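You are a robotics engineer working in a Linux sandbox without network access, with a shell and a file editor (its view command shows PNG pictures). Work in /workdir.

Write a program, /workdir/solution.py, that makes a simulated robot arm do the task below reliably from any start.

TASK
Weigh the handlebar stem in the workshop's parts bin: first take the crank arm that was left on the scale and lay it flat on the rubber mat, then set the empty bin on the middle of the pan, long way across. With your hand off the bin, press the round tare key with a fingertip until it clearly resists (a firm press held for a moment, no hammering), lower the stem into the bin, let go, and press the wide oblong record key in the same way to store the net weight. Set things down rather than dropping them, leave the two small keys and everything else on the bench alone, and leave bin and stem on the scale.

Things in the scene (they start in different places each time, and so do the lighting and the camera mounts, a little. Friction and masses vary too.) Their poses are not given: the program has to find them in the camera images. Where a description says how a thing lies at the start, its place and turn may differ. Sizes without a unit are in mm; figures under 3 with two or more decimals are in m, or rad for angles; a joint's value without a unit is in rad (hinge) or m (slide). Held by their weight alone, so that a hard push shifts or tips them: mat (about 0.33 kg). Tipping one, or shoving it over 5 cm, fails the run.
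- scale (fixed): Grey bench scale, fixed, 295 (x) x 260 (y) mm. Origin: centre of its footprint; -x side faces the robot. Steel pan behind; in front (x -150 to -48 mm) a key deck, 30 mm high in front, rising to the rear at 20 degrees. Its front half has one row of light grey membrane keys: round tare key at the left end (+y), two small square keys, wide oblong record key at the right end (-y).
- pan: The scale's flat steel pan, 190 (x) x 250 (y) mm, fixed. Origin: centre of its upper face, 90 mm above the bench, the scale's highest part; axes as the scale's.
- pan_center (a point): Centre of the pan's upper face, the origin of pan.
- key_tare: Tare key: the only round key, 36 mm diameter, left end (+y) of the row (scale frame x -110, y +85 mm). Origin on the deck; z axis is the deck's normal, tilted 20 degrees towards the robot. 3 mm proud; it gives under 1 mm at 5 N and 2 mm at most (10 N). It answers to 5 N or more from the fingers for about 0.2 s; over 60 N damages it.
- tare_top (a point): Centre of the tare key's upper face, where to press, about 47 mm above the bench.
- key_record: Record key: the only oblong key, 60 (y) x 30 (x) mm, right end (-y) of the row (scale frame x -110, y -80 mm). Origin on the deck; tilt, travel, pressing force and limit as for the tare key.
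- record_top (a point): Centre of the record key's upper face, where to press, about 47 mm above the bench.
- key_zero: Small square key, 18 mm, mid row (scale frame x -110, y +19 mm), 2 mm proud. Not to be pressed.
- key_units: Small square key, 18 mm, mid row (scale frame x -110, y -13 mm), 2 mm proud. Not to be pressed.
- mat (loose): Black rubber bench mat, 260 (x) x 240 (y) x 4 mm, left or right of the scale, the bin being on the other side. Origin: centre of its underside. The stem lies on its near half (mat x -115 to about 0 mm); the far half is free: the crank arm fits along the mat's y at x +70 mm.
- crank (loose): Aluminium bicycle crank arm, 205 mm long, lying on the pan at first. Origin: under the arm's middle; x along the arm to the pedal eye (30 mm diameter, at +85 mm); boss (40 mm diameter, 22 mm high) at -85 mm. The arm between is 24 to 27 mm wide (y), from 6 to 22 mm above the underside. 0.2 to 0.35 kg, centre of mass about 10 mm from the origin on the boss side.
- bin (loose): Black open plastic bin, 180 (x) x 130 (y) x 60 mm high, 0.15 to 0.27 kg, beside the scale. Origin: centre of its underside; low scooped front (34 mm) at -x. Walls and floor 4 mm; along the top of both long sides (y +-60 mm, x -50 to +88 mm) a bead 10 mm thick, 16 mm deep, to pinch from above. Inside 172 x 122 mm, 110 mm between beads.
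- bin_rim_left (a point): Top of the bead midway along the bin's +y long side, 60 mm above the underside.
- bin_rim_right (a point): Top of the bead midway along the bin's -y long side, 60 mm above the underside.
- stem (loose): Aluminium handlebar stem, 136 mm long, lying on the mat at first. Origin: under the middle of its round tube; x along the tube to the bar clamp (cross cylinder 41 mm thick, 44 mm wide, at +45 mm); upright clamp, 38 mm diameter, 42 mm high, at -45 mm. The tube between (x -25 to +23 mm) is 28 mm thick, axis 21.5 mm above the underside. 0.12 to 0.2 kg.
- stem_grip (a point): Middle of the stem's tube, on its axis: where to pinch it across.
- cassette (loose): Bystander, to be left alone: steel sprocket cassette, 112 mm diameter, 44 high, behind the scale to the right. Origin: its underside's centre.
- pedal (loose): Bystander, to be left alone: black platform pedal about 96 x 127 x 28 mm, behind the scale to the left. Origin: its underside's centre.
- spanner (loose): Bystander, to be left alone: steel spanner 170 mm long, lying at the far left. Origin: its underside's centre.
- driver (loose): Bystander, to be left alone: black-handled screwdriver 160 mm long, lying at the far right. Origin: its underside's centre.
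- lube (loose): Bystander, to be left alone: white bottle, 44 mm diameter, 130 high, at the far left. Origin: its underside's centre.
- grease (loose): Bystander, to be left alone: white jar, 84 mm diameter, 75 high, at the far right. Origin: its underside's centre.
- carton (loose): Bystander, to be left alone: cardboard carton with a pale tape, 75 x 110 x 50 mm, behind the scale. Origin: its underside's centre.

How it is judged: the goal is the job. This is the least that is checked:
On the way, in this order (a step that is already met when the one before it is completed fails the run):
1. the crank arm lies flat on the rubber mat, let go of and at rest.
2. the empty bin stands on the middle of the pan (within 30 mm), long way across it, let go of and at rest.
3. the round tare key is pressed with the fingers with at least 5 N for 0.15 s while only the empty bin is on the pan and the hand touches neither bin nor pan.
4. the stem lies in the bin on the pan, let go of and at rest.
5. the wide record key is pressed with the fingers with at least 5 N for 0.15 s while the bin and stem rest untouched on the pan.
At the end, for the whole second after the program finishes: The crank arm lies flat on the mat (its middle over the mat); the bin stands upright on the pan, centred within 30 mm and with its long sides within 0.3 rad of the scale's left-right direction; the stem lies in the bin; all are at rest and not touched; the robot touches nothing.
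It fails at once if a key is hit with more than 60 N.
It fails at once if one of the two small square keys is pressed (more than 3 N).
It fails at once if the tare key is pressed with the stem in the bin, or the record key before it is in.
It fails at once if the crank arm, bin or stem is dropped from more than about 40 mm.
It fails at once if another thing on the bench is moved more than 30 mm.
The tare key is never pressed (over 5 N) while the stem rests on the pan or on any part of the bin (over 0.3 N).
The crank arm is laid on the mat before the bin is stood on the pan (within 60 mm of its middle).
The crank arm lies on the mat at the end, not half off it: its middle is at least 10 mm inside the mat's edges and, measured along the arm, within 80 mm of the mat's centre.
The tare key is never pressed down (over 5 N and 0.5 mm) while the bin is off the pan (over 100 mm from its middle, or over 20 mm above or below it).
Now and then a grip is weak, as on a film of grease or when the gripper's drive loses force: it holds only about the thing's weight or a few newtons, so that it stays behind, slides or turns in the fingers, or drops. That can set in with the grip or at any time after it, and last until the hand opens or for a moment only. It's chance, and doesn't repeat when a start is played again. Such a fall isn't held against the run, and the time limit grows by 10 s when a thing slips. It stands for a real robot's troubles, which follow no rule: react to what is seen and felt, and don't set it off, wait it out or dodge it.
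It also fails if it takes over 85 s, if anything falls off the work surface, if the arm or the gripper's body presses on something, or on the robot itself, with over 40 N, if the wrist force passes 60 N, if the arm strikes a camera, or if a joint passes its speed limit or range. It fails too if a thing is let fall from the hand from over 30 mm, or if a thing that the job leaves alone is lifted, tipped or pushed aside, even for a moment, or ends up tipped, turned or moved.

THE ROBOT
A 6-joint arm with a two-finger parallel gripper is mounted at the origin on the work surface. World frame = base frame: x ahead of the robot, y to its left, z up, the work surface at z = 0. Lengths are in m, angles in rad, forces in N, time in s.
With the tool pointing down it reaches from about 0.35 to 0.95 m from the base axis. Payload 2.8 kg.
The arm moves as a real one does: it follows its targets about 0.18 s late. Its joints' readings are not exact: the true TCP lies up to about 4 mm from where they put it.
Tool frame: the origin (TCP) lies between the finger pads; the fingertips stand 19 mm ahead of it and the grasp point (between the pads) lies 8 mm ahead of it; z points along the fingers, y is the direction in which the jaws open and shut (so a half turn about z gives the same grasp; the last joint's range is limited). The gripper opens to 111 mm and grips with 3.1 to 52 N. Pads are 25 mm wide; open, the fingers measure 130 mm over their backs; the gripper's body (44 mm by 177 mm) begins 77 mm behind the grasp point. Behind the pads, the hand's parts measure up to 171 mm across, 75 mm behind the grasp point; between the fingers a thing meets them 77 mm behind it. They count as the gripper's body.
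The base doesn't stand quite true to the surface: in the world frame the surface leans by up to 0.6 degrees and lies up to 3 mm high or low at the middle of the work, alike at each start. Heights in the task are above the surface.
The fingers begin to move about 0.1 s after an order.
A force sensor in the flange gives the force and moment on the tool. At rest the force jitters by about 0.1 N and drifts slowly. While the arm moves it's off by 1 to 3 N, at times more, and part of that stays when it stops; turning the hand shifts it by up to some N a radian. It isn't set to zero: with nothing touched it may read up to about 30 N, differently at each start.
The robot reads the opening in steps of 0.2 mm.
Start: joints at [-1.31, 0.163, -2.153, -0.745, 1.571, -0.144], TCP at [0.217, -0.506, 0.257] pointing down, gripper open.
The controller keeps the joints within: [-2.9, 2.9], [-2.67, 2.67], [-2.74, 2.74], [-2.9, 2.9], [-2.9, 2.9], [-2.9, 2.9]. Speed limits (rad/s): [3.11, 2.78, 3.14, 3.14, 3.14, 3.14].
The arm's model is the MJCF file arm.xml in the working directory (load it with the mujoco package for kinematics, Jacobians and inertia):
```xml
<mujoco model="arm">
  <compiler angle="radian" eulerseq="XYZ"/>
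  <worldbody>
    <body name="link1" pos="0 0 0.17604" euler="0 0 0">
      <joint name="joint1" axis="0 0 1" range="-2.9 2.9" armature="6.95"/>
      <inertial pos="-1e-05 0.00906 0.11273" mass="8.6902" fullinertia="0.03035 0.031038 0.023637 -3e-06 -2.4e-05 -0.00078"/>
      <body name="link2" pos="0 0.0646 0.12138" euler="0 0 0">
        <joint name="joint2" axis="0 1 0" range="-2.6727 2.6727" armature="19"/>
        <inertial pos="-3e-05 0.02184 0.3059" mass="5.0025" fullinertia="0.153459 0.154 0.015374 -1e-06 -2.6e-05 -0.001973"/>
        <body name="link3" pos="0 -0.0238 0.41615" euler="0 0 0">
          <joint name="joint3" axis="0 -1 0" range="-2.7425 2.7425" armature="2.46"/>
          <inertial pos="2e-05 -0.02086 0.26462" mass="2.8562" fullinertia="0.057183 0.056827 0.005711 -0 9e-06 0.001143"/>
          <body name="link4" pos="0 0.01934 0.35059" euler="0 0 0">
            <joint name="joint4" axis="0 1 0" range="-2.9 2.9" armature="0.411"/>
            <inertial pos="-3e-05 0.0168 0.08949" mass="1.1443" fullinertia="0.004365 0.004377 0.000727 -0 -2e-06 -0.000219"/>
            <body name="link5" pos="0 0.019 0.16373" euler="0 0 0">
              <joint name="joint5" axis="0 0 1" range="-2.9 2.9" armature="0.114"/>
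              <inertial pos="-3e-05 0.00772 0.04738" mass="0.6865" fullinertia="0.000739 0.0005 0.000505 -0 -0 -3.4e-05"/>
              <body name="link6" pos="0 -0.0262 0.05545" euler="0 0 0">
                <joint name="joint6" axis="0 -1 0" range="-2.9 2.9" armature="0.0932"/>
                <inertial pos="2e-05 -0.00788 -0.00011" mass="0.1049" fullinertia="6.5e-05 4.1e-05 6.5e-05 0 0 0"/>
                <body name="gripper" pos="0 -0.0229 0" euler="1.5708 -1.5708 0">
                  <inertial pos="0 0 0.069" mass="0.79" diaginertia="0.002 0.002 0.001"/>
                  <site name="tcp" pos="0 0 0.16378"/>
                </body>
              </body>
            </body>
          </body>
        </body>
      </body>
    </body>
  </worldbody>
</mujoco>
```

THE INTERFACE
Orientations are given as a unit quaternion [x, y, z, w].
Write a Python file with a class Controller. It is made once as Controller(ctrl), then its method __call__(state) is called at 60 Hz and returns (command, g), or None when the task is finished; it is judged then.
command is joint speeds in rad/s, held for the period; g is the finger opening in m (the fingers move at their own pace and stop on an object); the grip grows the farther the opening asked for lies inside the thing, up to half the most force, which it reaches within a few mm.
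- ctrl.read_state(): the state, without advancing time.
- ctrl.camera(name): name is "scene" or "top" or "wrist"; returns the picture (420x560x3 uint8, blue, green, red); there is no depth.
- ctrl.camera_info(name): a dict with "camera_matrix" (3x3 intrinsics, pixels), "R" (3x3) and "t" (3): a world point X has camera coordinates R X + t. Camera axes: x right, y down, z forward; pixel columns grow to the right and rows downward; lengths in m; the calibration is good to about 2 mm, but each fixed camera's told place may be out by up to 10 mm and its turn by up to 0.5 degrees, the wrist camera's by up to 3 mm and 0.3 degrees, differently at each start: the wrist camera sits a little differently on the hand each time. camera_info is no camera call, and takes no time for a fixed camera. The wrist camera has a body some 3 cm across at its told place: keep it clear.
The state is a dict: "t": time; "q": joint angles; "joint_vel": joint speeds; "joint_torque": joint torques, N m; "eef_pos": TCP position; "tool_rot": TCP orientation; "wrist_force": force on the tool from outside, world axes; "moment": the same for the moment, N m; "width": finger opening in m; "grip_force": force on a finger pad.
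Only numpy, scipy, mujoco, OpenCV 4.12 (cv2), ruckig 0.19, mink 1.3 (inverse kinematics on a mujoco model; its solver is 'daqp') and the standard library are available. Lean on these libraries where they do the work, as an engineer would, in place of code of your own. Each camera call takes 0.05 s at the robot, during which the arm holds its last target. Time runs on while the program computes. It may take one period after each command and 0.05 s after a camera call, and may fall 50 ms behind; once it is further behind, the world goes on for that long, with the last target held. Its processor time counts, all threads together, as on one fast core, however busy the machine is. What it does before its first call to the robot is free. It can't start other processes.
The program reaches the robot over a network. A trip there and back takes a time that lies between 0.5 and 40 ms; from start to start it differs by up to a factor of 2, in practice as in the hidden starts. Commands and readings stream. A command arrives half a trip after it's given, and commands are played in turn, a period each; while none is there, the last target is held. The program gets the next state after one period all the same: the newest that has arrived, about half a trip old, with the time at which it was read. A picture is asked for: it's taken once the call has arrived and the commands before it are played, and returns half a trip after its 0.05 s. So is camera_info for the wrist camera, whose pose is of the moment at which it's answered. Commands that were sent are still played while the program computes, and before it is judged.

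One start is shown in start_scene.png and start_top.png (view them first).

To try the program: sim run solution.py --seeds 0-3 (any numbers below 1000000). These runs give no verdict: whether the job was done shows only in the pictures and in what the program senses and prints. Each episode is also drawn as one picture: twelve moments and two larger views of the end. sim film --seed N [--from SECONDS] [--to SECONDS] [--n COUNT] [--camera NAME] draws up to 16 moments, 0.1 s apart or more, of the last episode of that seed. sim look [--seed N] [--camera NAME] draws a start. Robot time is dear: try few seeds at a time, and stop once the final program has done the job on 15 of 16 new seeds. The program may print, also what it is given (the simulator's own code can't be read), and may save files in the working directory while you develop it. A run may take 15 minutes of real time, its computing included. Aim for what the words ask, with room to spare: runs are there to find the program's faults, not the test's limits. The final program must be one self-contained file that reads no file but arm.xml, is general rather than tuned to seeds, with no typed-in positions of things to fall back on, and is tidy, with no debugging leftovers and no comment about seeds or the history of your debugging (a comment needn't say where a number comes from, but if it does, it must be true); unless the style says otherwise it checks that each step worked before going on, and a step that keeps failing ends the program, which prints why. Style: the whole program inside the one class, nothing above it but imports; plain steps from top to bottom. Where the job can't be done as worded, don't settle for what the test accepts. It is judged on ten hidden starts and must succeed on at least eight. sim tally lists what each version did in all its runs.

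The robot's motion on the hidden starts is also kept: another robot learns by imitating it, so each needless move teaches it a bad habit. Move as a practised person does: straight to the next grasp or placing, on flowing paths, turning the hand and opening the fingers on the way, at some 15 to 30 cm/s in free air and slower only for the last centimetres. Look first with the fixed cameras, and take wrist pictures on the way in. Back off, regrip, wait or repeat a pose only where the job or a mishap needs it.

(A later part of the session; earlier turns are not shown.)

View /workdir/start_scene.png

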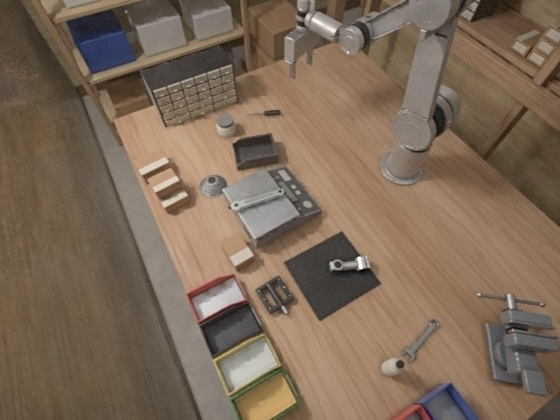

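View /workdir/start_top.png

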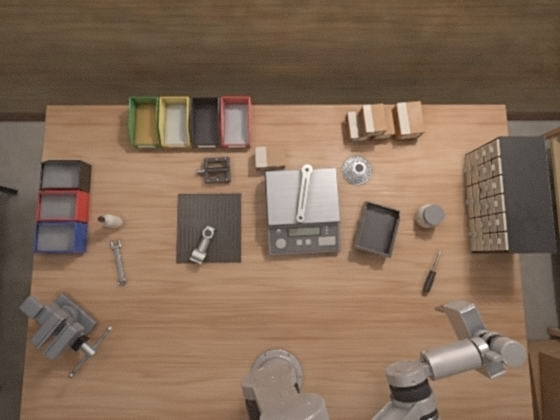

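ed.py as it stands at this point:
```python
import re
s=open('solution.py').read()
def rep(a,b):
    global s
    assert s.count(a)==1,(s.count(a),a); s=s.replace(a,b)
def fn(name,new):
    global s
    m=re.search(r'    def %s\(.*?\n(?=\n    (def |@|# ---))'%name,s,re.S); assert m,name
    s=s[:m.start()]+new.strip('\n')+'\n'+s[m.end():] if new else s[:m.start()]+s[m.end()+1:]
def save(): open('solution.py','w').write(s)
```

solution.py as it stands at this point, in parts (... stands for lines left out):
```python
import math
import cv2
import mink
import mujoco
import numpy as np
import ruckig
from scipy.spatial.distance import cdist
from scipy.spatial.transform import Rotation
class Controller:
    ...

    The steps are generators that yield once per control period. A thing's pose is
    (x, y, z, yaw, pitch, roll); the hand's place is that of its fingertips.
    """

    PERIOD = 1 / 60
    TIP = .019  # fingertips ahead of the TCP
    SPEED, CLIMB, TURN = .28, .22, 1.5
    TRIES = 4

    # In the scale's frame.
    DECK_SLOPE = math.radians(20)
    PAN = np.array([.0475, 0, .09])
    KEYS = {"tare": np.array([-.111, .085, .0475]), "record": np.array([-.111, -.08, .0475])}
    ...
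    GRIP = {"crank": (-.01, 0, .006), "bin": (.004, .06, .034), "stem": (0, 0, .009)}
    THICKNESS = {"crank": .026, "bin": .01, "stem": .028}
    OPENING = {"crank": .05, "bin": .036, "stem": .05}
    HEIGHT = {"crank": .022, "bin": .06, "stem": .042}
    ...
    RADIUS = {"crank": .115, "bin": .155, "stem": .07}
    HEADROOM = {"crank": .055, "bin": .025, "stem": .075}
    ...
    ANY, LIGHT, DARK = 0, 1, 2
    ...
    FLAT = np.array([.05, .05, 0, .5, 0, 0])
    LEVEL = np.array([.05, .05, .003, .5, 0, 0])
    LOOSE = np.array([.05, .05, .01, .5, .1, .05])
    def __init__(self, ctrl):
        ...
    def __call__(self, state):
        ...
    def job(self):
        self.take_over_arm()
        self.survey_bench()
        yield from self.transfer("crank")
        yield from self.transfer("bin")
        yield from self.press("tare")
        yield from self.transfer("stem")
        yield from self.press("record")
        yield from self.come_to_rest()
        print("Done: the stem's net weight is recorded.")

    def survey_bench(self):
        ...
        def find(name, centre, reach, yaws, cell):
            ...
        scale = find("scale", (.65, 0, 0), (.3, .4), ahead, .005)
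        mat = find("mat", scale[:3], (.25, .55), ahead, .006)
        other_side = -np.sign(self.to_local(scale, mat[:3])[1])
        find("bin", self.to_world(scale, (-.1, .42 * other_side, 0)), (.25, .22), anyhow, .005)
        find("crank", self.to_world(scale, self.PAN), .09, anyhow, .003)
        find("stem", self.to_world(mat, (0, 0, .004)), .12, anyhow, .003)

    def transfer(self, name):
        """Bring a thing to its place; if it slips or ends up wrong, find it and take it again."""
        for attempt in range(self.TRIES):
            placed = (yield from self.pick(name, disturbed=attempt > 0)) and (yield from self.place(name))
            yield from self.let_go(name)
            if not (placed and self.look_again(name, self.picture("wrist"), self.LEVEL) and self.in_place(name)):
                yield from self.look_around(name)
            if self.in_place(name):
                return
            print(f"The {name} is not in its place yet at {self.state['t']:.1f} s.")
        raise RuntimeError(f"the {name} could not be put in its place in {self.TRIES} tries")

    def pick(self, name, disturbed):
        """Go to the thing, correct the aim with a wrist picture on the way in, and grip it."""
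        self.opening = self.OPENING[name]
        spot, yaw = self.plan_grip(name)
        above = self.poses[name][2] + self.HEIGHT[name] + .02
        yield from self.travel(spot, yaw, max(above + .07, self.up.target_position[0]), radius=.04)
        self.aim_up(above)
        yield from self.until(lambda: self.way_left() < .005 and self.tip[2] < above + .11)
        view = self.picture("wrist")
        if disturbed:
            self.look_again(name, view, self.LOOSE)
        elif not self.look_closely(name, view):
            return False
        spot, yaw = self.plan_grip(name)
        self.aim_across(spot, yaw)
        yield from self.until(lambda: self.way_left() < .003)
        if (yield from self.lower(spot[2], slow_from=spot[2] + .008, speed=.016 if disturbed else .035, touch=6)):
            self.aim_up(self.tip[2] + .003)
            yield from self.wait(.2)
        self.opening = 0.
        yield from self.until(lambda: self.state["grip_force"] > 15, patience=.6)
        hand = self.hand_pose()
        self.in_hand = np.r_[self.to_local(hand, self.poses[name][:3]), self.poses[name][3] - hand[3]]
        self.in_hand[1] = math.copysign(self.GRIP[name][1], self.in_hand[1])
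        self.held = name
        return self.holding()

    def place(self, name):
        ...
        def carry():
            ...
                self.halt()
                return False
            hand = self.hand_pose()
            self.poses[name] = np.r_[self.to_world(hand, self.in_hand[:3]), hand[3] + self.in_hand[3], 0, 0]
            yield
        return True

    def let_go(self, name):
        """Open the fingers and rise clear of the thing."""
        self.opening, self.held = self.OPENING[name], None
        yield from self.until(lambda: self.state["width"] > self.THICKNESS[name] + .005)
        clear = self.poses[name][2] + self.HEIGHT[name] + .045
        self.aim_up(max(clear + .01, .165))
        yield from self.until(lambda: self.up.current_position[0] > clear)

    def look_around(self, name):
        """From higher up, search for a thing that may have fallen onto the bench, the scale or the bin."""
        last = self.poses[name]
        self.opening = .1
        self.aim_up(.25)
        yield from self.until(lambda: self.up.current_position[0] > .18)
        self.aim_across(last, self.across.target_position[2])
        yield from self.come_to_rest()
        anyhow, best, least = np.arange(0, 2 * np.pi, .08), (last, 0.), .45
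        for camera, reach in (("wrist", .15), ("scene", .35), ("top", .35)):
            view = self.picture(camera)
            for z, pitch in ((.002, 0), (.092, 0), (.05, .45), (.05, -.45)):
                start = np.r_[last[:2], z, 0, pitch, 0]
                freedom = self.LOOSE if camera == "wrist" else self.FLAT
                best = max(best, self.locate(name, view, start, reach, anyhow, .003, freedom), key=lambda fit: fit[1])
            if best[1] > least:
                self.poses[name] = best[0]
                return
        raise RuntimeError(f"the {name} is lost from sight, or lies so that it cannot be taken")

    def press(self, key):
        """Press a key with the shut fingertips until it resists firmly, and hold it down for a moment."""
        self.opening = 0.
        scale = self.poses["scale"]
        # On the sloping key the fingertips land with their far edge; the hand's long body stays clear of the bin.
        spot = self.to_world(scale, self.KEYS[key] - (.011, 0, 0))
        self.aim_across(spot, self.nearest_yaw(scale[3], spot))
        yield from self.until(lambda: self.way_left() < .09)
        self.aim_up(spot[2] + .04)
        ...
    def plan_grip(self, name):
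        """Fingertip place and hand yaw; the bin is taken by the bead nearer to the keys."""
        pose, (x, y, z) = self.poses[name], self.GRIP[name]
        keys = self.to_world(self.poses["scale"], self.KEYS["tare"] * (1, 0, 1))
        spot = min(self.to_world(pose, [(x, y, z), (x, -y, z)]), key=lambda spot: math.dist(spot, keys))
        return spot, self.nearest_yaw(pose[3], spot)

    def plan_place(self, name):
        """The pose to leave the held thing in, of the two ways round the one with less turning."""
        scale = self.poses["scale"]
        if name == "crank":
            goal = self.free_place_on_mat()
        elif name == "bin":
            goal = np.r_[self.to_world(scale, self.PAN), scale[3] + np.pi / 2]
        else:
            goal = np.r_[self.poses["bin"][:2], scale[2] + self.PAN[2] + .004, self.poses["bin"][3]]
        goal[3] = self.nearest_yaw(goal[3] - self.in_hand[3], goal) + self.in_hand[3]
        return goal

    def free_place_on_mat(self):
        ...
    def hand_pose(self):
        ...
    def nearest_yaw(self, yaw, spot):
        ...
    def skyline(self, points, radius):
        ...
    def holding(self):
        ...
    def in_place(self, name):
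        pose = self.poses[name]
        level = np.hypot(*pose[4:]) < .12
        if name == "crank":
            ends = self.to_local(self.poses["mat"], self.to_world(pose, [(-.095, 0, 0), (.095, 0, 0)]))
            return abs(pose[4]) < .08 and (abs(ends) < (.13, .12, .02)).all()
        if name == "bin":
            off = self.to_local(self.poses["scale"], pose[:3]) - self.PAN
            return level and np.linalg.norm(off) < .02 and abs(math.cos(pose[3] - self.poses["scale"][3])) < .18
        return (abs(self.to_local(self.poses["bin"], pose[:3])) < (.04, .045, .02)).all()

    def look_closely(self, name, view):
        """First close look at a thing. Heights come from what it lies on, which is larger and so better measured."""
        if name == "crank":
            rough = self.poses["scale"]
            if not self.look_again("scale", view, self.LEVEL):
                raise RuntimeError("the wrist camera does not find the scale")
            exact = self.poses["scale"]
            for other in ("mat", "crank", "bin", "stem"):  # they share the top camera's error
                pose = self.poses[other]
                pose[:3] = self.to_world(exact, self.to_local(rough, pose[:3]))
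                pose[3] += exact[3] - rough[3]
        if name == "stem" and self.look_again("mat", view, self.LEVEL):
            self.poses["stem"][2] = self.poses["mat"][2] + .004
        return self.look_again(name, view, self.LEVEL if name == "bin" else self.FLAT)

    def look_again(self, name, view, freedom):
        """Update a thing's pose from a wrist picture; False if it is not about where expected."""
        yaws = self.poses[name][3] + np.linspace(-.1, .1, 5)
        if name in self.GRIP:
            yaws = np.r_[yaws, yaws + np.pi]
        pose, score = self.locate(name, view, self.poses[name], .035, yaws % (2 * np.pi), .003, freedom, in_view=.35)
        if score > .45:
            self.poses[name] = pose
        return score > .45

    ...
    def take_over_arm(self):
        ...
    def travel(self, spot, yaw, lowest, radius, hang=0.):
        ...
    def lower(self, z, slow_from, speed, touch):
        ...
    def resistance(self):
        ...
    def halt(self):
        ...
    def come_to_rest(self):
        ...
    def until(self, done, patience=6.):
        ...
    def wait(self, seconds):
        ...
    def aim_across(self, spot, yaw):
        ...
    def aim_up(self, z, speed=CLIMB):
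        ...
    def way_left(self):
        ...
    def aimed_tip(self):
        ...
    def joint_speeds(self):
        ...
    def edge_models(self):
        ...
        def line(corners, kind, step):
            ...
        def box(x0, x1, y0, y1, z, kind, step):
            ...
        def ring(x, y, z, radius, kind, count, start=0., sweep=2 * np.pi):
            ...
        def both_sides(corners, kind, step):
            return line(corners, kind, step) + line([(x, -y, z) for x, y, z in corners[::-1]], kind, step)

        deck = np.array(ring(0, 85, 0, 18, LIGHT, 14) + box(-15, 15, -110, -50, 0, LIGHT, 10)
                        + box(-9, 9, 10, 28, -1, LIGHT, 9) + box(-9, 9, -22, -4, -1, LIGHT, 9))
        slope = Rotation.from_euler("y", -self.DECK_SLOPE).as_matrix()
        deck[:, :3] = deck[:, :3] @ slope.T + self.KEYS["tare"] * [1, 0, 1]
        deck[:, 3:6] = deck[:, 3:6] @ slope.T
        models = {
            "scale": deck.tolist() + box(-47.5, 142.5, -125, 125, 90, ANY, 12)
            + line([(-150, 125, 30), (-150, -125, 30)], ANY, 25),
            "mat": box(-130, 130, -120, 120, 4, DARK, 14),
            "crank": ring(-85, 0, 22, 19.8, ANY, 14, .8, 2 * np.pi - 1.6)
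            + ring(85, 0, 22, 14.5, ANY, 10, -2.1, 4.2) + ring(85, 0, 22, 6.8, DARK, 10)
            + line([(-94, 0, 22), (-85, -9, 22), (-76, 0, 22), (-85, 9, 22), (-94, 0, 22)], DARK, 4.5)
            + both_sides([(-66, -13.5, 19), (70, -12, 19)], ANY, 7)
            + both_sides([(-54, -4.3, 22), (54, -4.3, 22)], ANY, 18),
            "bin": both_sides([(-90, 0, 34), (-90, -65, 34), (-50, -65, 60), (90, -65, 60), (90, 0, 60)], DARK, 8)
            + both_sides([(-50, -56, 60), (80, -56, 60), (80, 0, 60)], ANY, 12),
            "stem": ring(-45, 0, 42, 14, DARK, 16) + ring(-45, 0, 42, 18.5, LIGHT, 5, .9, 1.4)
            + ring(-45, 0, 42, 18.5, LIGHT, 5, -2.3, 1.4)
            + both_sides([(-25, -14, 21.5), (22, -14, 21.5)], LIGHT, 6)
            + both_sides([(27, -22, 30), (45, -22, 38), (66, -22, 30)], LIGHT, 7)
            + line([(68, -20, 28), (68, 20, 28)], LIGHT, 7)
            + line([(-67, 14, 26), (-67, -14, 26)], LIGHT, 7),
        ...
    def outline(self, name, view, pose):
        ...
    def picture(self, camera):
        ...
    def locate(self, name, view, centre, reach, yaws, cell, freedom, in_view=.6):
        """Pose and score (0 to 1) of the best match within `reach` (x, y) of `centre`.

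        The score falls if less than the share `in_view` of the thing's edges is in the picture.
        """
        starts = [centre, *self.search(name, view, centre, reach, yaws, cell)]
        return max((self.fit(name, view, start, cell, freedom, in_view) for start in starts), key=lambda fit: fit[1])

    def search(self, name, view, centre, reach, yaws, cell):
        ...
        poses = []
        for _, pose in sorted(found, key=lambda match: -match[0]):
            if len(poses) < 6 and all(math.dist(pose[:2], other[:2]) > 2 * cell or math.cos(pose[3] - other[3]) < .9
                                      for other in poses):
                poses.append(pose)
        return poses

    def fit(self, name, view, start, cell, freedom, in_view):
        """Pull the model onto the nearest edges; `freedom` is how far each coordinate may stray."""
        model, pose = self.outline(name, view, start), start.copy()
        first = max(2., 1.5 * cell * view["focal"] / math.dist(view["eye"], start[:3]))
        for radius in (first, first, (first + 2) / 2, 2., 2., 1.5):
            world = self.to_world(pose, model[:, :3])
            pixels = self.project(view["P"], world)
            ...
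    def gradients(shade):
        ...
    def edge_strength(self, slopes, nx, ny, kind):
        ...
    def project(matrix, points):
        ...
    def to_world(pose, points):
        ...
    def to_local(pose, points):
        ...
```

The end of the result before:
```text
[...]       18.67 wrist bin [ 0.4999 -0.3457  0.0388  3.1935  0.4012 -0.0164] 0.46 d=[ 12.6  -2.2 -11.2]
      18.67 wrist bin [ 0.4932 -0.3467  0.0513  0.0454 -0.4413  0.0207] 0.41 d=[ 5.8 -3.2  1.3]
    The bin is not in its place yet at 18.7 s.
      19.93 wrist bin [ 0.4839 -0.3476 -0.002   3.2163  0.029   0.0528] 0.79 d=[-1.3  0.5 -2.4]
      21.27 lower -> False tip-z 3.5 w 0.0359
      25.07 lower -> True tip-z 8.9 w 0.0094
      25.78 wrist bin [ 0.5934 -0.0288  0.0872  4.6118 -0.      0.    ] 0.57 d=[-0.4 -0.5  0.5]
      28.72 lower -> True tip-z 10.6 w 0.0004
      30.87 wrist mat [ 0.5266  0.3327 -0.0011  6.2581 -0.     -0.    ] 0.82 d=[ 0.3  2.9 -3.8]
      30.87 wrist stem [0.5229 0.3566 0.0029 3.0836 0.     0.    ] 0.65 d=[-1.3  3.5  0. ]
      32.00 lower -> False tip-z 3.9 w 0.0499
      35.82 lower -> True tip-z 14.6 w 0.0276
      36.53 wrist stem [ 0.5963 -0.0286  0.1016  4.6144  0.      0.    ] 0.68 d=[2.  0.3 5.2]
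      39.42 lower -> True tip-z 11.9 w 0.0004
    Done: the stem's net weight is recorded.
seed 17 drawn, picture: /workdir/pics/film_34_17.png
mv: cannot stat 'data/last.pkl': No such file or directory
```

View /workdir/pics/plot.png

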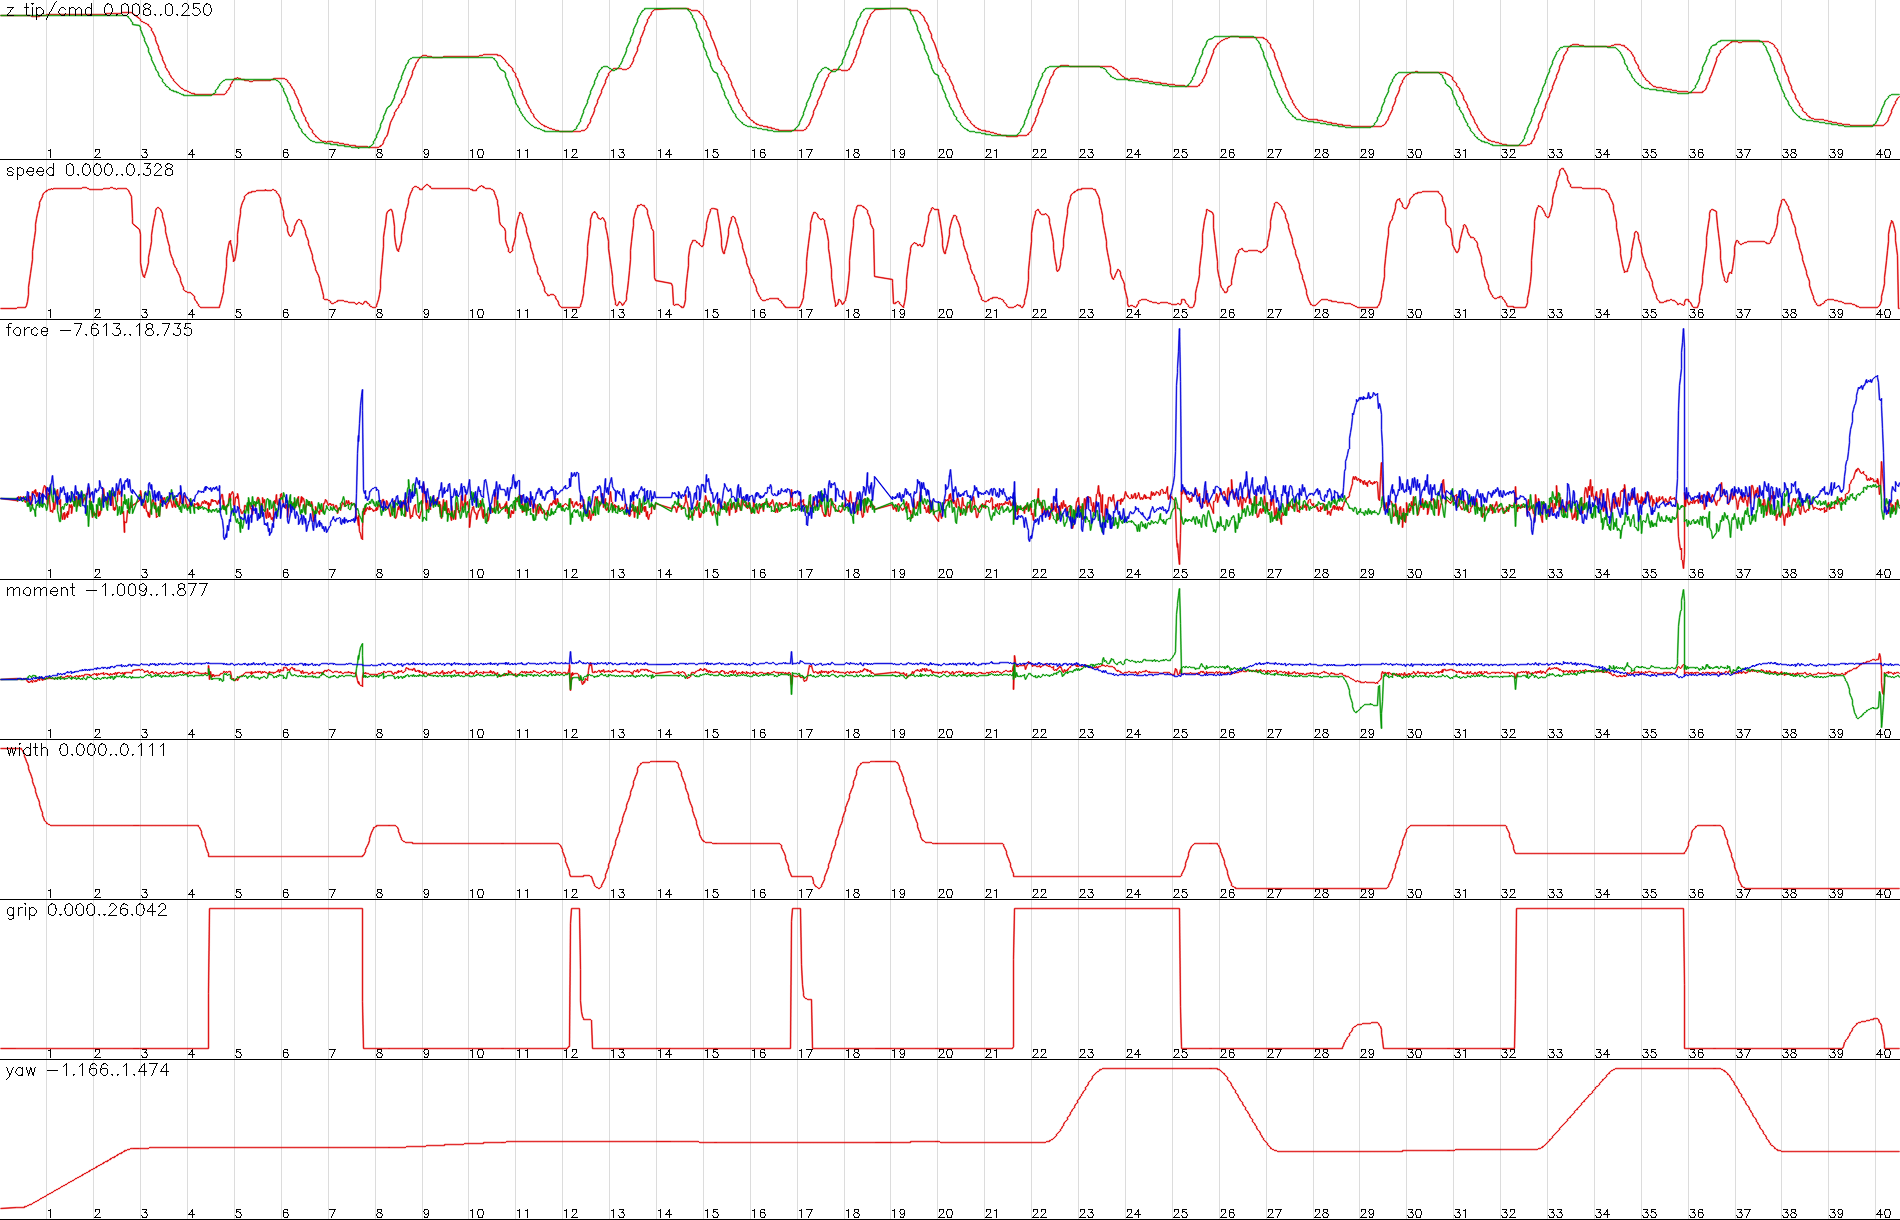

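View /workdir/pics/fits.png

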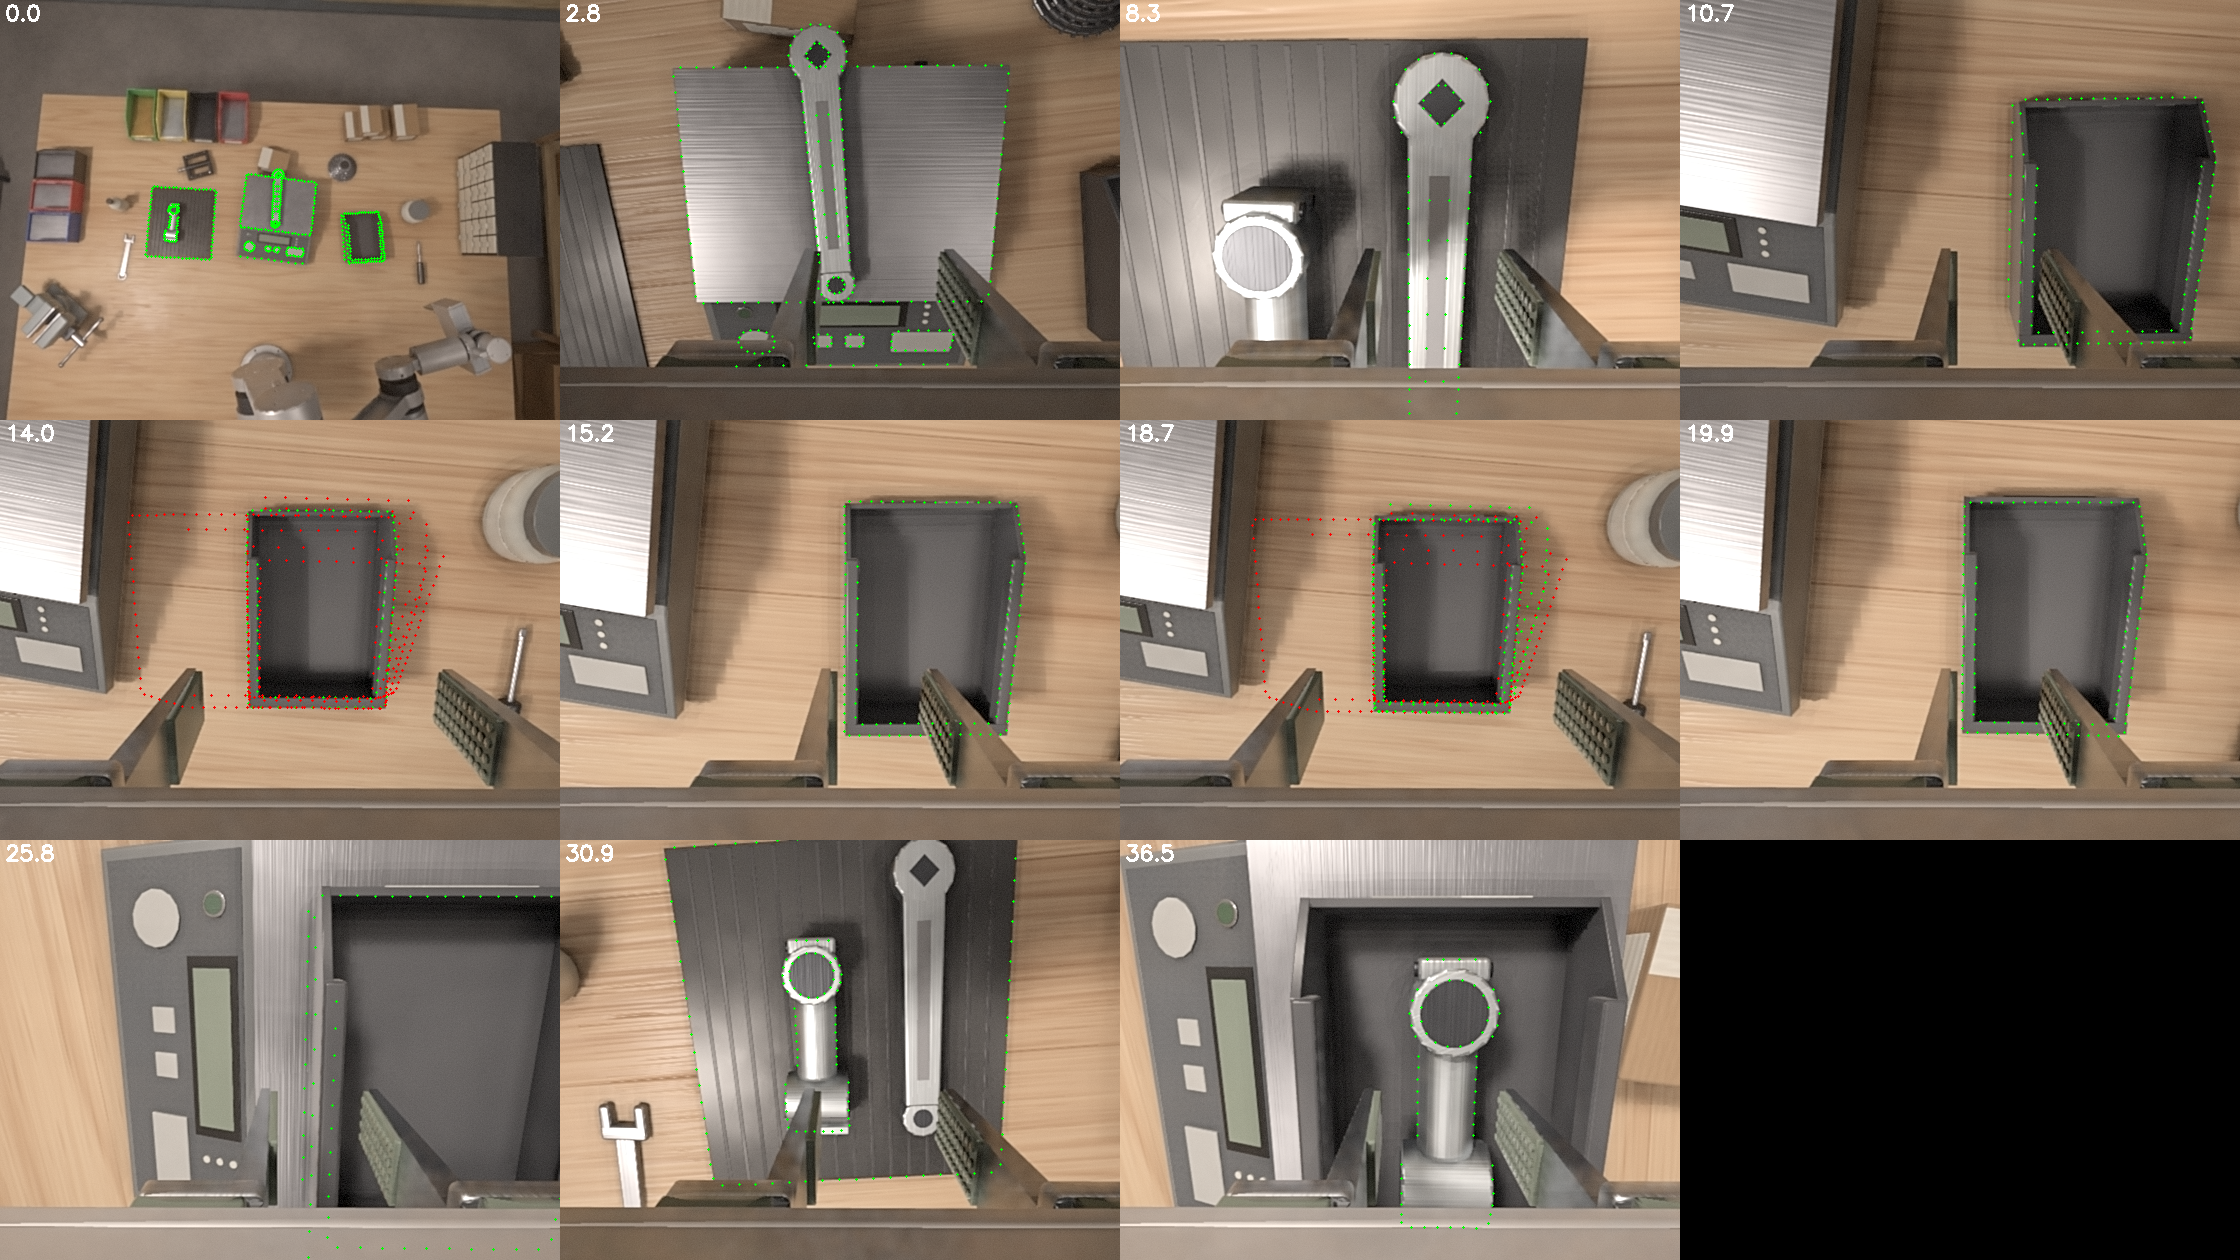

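```bash
cd /workdir; cat > plan.py <<'E'
import pickle,numpy as np,cv2
from solution import Controller
c=Controller(None); ims=[]
for s,k,n,z in [(0,2,'crank',.0911),(1,2,'crank',.0911),(17,1,'crank',None),(17,2,'crank',.0038),(0,7,'stem',.001),(1,8,'stem',.006),(17,9,'stem',None),(17,10,'stem',.0964)]:
    p=pickle.load(open(f'data/r{s}.pkl','rb'))[0][k]; pose=[f for f in p['fits'] if f[0]==n][0][1].copy(); e=p['view']['eye']
    if z: pose[:3]=e+(pose[:3]-e)*(z-e[2])/(pose[2]-e[2])
    h=.022 if n=='crank' else .03
    u,v=np.meshgrid(np.arange(920),np.arange(280)); X=np.c_[(u.ravel()-460)/4e3,-(v.ravel()-140)/4e3,np.full(u.size,h)]
    m=c.project(p['view']['P'],c.to_world(pose,X)).reshape(280,920,2).astype(np.float32); im=cv2.remap(p['im'],m,None,cv2.INTER_CUBIC)
    el=c.to_local(pose,e)
    for q in c.models[n][:,:3]:
        q=el+(q-el)*(h-el[2])/(q[2]-el[2]); cv2.circle(im,(round(460+q[0]*4e3),round(140-q[1]*4e3)),1,(0,0,255),-1)
    ims.append(im)
cv2.imwrite('pics/m0.png',np.hstack([np.vstack(ims[:4]),np.vstack(ims[4:])]))
E
python plan.py; sim film --seed 1 --from 4.6 --to 6.1 --n 8
```

View /workdir/pics/m0.png

```text
picture: /workdir/pics/part_0_1.png
```

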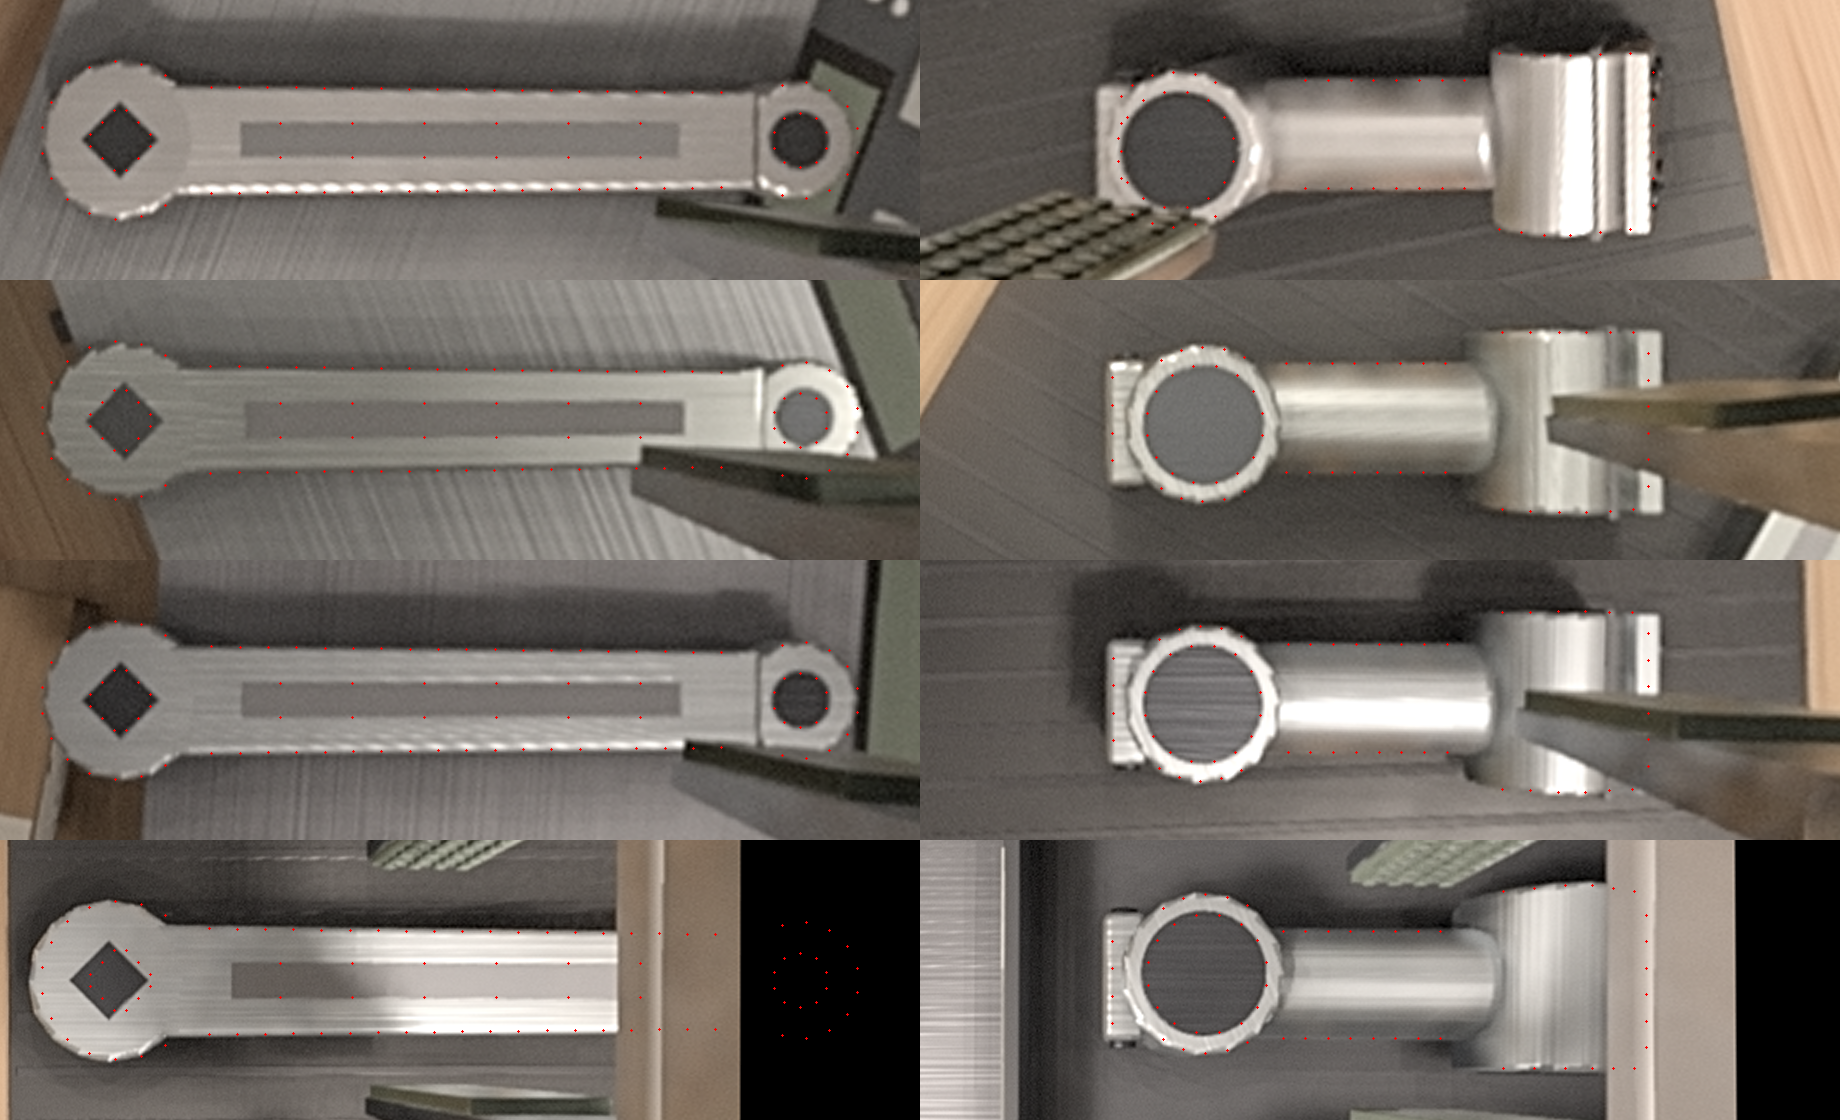

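```bash
cd /workdir; python - <<'E'
from ed import *
rep("ring(-85, 0, 22, 19.8","ring(-85, 0, 22, 19.4"); rep("ring(85, 0, 22, 14.5","ring(85, 0, 22, 14"); rep("6.8, DARK","7, DARK")
rep("line([(-94, 0, 22), (-85, -9, 22), (-76, 0, 22), (-85, 9, 22), (-94, 0, 22)], DARK, 4.5)","line([(-94.4, 0, 22), (-85, -9.4, 22), (-75.6, 0, 22), (-85, 9.4, 22), (-94.4, 0, 22)], DARK, 4.5)")
rep("(70, -12, 19)], ANY, 7)","(70, -12, 19)], ANY, 9)")
rep("both_sides([(-54, -4.3, 22), (54, -4.3, 22)], ANY, 18)","box(-55, 55, -4.2, 4.2, 22, DARK, 14)")
rep("42, 14, DARK","42, 14.6, DARK"); rep("line([(68, -20, 28), (68, 20, 28)]","line([(70, -20, 28), (70, 20, 28)]"); rep("line([(-67, 14, 26), (-67, -14, 26)]","line([(-68, 14, 26), (-68, -14, 26)]")
rep("(80, 0, 60)], ANY, 12),","(80, 0, 60)], ANY, 12)\n            + line([(-86, 58, 34), (-86, -58, 34)], ANY, 12),")
rep(".28, .22, 1.5",".27, .22, 1.8"); rep("TRIES = 4","TRIES = 5")
rep('''        yield from self.press("record")''','''        if not self.in_place("bin"):  # knocked by a falling stem
            yield from self.transfer("bin")
        yield from self.press("record")''')
fn('transfer','''
    def transfer(self, name):
        """Bring a thing to its place; if it slips or ends up wrong, find it and take it again."""
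        fallen = False
        for attempt in range(self.TRIES):
            if (yield from self.pick(name, attempt == 0, fallen)):
                yield from self.place(name, fallen)
            yield from self.let_go(name)
            fallen = not self.lies_as_expected(name)
            if fallen:
                yield from self.look_around(name)
            if self.in_place(name):
                return
            print(f"{self.state['t']:.1f} s: the {name} is not in its place yet.")
        raise RuntimeError(f"the {name} could not be put in its place in {self.TRIES} tries")
''')
fn('pick','''
    def pick(self, name, first_time, fallen):
        """Go to the thing, correct the aim with a wrist picture on the way in, and grip it."""
        self.opening = self.OPENING[name]
        spot, yaw = self.plan_grip(name)
        above = self.top_of(name) + .02
        yield from self.travel(spot, yaw, max(above + .07 * first_time, self.up.current_position[0]), radius=.04)
        self.aim_up(above)
        if first_time:
            yield from self.until(lambda: self.way_left() < .005)
            if not self.look_closely(name):
                return False
            spot, yaw = self.plan_grip(name)
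            self.aim_across(spot, yaw)
        yield from self.until(lambda: self.way_left() < .003 and abs(self.state["width"] - self.opening) < .005)
        slow_from, speed = (max(spot[2] + .025, above - .02), .018) if fallen else (spot[2] + .008, .035)
        if (yield from self.lower(spot[2], slow_from, speed, touch=5)):
            self.aim_up(self.tip[2] + .003)
            yield from self.wait(.2)
        self.opening = 0.
        yield from self.until(lambda: self.state["grip_force"] > self.FIRM, patience=.6)
        hand = self.hand_pose()
        self.in_hand = np.r_[self.to_local(hand, self.poses[name][:3]), self.poses[name][3] - hand[3]]
        self.in_hand[1] = math.copysign(self.GRIP[name][1], self.in_hand[1])
        self.held = name
        return -.004 < self.state["width"] - self.THICKNESS[name] < .02
''')
fn('place','''
    def place(self, name, fallen):
        """Carry the thing to its place and set it down, watching the grip all the way."""
        home, start, width = self.poses[name], self.aimed_tip(), self.state["width"]
        self.grip_weakened = False
        for _ in self.carry(name, fallen):
            self.grip_weakened |= self.state["grip_force"] < self.FIRM
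            if self.state["width"] < .002 or (self.state["width"] < width - .003 and self.state["grip_force"] < 1):
                print(f"{self.state['t']:.1f} s: the {name} slipped out of the fingers.")
                if math.dist(self.tip[:2], start[:2]) < .01:
                    self.poses[name] = home
                self.halt()
                return
            hand = self.hand_pose()
            self.poses[name] = np.r_[self.to_world(hand, self.in_hand[:3]), hand[3] + self.in_hand[3], 0, 0]
            yield

    def carry(self, name, fallen):
        """Lift, swing over and lower until the thing is felt to rest; with a weak grip at the outset, put it back."""
        start, start_yaw = self.aimed_tip(), self.across.current_position[2]
        goal = self.plan_place(name)
        yaw = goal[3] - self.in_hand[3]
        spot = self.to_world(np.r_[goal[:3], yaw, 0, 0], -self.in_hand[:3])
        droop = self.top_of(name) - self.poses[name][2] - self.HEIGHT[name]  # of a thing picked up aslant
        above = spot[2] + self.HEADROOM[name] + droop
        for _ in self.travel(spot, yaw, above, self.RADIUS[name], hang=droop - self.in_hand[2]):
            if self.grip_weakened and math.dist(self.aimed_tip()[:2], start[:2]) < .02:
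                print(f"{self.state['t']:.1f} s: the grip on the {name} is weak.")
                self.halt()
                self.aim_across(start, start_yaw)
                yield from self.come_to_rest()
                yield from self.lower(start[2], slow_from=start[2] + .025, speed=.02, touch=8)
                return
            yield
        self.aim_up(above)
        yield from self.until(lambda: self.way_left() < .008)
        if fallen or self.grip_weakened:  # it may hang low or aslant: feel for longer, and press it level
            yield from self.lower(spot[2] - .01, slow_from=spot[2] + .028, speed=.018, touch=8)
        else:
            yield from self.lower(spot[2] - .015, slow_from=spot[2] + .003, speed=.012, touch=3.5)
        self.aim_up(self.tip[2] + .002)
''')
fn('let_go','''
    def let_go(self, name):
        """Open the fingers and rise clear of the thing."""
        self.opening, self.held = self.OPENING[name], None
        yield from self.until(lambda: self.state["width"] > self.THICKNESS[name] + .005
                              and self.state["grip_force"] < 3, patience=.6)
        clear = self.top_of(name) + .045
        self.aim_up(max(clear + .01, .15))
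        yield from self.until(lambda: self.up.current_position[0] > clear)
''')
fn('look_around','''
    def look_around(self, name):
        """Search for a fallen thing from higher up: first below the hand, then where a fixed camera sees it."""
        self.opening = .1
        self.aim_up(.25)
        yield from self.until(lambda: self.up.current_position[0] > .18)
        guess = last = self.poses[name]
        for camera in (None, "scene", "top"):
            if camera:
                guess, score = self.locate_fallen(name, self.picture(camera), last, .35)
                if score < .35:
                    continue
            self.aim_across(guess, self.nearest_yaw(self.across.target_position[2], guess))
            yield from self.come_to_rest()
            view = self.picture("wrist")
            self.look_again("mat", view, self.LEVEL, in_view=.6)
            if name != "bin":
                self.look_again("bin" if name == "stem" else "stem", view, self.FLAT, in_view=.9)
            pose, score = self.locate_fallen(name, view, guess, .15)
            if score > self.MATCH:
                self.poses[name] = pose
                return
        raise RuntimeError(f"the {name} is lost from sight, or lies so that it cannot be taken")
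''')
fn('holding','''
    def ground(self, name, spot):
        """Height of the level surface on which the thing would lie at `spot`."""
        scale, mat, tub = (self.poses[support] for support in ("scale", "mat", "bin"))
        if (abs(self.to_local(scale, spot[:3]) - self.PAN)[:2] < (.095, .125)).all():
            in_bin = name == "stem" and (abs(self.to_local(tub, spot[:3]))[:2] < (.086, .061)).all()
            return scale[2] + self.PAN[2] + .004 * in_bin
        if (abs(self.to_local(mat, spot[:3]))[:2] < (.13, .12)).all():
            return mat[2] + .004
        return scale[2]

    def top_of(self, name):
        return self.to_world(self.poses[name], self.models[name][:, :3])[:, 2].max()

    def lies_as_expected(self, name):
        """Check with a wrist picture that the thing lies where the hand left it."""
        expected = self.poses[name]
        level = self.ground(name, expected)
        if abs(expected[2] - level) > .012:
            return False
        expected[2] = level
        return (self.look_again(name, self.picture("wrist"), self.FLAT)
                and math.dist(expected[:2], self.poses[name][:2]) < .012)
''')
rep("def look_closely(self, name, view):","def look_closely(self, name):")
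rep('''        if name == "crank":
            rough =''','''        view = self.picture("wrist")
        if name == "crank":
            rough =''')
rep("def look_again(self, name, view, freedom):","def look_again(self, name, view, freedom, in_view=.35):"); rep("freedom, in_view=.35)\n","freedom, in_view)\n")
rep("if score > .45:","if score > self.MATCH:"); rep("return score > .45\n",'''return score > self.MATCH

    def locate_fallen(self, name, view, near, reach):
        """Best match of a thing that lies flat on the bench or the pan, or else leans on something."""
        anyhow, fits = np.arange(0, 2 * np.pi, .08), []
        for level in (.002, self.PAN[2] + .002):
            pose, _ = self.locate(name, view, np.r_[near[:2], level, 0, 0, 0], reach, anyhow, .003, self.FLAT)
            pose[2] = self.ground(name, pose)
            if abs(pose[2] - level) < .02:
                fits.append(self.fit(name, view, pose, .003, self.FLAT, in_view=.6))
        for z, pitch in ((.02, .2), (.05, .5), (.12, .45)):
            for sign in (-1, 1):
                start = np.r_[near[:2], z, 0, sign * pitch, 0]
                pose, score = self.locate(name, view, start, reach, anyhow, .004, self.LOOSE)
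                fits.append((pose, score - .1))  # a freer fit always scores a little better
        return max(fits, key=lambda fit: fit[1])
''')
rep("    TRIES = 5\n","    TRIES = 5\n    FIRM = 18.  # least force of a sound grip\n    MATCH = .45  # least score of a match in a wrist picture\n")
rep('''        return spot, self.nearest_yaw(pose[3], spot)''','''        spot[2] = max(spot[2], self.ground(name, spot) + .006)
        return spot, self.nearest_yaw(pose[3], spot)''')
rep('''            ends = self.to_local(self.poses["mat"], self.to_world(pose, [(-.095, 0, 0), (.095, 0, 0)]))
            return abs(pose[4]) < .08 and (abs(ends) < (.13, .12, .02)).all()
''','''            arm = self.to_world(pose, np.linspace((-.09, 0, 0), (.09, 0, 0), 19))
            fingers = self.to_world(self.poses["stem"], [(0, -.025, 0), (0, .025, 0)])
            on_mat = (abs(self.to_local(self.poses["mat"], arm)) < (.13, .12, .012)).all()
            return level and on_mat and cdist(arm, fingers).min() > .024
''')
save()
E
cat > rt.py <<'E'
import pickle,numpy as np,cv2,sys,time
from solution import Controller
np.set_printoptions(precision=4,suppress=True,linewidth=200)
c=Controller(None)
def mk(p):
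    b,g,r=cv2.split(p['im'].astype(np.float32)); t=b+g+r+60; sh=cv2.GaussianBlur(cv2.merge([cv2.log(t),4*(r-b)/t]),(0,0),.7)
    return dict(p['view'],shade=sh,slopes=c.gradients(sh))
if __name__=='__main__':
  for s,k,n,z in [(0,2,'crank',.0911),(0,3,'crank',.0051),(1,2,'crank',.0911),(1,3,'crank',.0051),(17,1,'crank',.0927),(17,2,'crank',.0067),(0,7,'stem',.001),(0,8,'stem',.0951),(1,8,'stem',.006),(17,9,'stem',.003),(17,10,'stem',.0967),(1,4,'bin',-.003),(17,8,'bin',.0927)]:
    p=pickle.load(open(f'data/r{s}.pkl','rb'))[0][k]; pose=[f for f in p['fits'] if f[0]==n][0][1].copy(); pose[2]=z
    for F in (c.FLAT,c.LEVEL):
        t=time.process_time(); r=c.locate(n,mk(p),pose,.035,pose[3]+np.linspace(-.1,.1,5),.003,F,.35); print(s,k,n,r[0][:4],round(r[1],2),round(time.process_time()-t,3),end=' | ')
    print()
E
OMP_NUM_THREADS=1 python rt.py
```

```text
0 2 crank [0.5638 0.0488 0.0911 3.5995] 0.83 0.031 | 0 2 crank [0.5638 0.0487 0.0908 3.5996] 0.83 0.023 | 
0 3 crank [0.4602 0.3117 0.0051 3.0493] 0.75 0.025 | 0 3 crank [0.4601 0.3119 0.0072 3.0498] 0.84 0.025 | 
1 2 crank [0.674  0.1038 0.0911 2.7368] 0.58 0.026 | 1 2 crank [0.674  0.1038 0.0904 2.7365] 0.58 0.026 | 
1 3 crank [ 0.6711 -0.2595  0.0051  1.6723] 0.52 0.024 | 1 3 crank [ 0.6714 -0.2589  0.01    1.6714] 0.85 0.027 | 
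17 1 crank [ 0.6085 -0.0192  0.0927  9.3955] 0.85 0.026 | 17 1 crank [ 0.6085 -0.0192  0.0925  9.3956] 0.85 0.025 | 
17 2 crank [0.5413 0.2789 0.0067 9.3946] 0.7 0.024 | 17 2 crank [0.5412 0.2792 0.0098 9.3956] 0.84 0.024 | 
0 7 stem [0.433  0.4165 0.001  2.8552] 0.61 0.018 | 0 7 stem [0.4318 0.4164 0.0031 2.856 ] 0.62 0.018 | 
0 8 stem [0.5868 0.0399 0.0951 1.6761] 0.52 0.021 | 0 8 stem [0.5842 0.0486 0.105  1.6676] 0.47 0.02 | 
1 8 stem [ 0.5595 -0.2581  0.006   0.6274] 0.79 0.02 | 1 8 stem [ 0.5595 -0.2581  0.0066  0.6268] 0.82 0.019 | 
17 9 stem [0.5228 0.3566 0.003  3.0844] 0.67 0.017 | 17 9 stem [0.5228 0.3566 0.0033 3.0842] 0.67 0.016 | 
17 10 stem [ 0.5966 -0.0293  0.0967  4.6083] 0.67 0.018 | 17 10 stem [ 0.5968 -0.0291  0.0977  4.615 ] 0.71 0.018 | 
1 4 bin [ 0.4439  0.3905 -0.003   3.0783] 0.38 0.025 | 1 4 bin [ 0.4464  0.3934 -0.0087  3.0794] 0.41 0.026 | 
17 8 bin [ 0.5873 -0.0251  0.0927  4.6087] 0.63 0.02 | 17 8 bin [ 0.5875 -0.0249  0.0911  4.6094] 0.63 0.021 |
```

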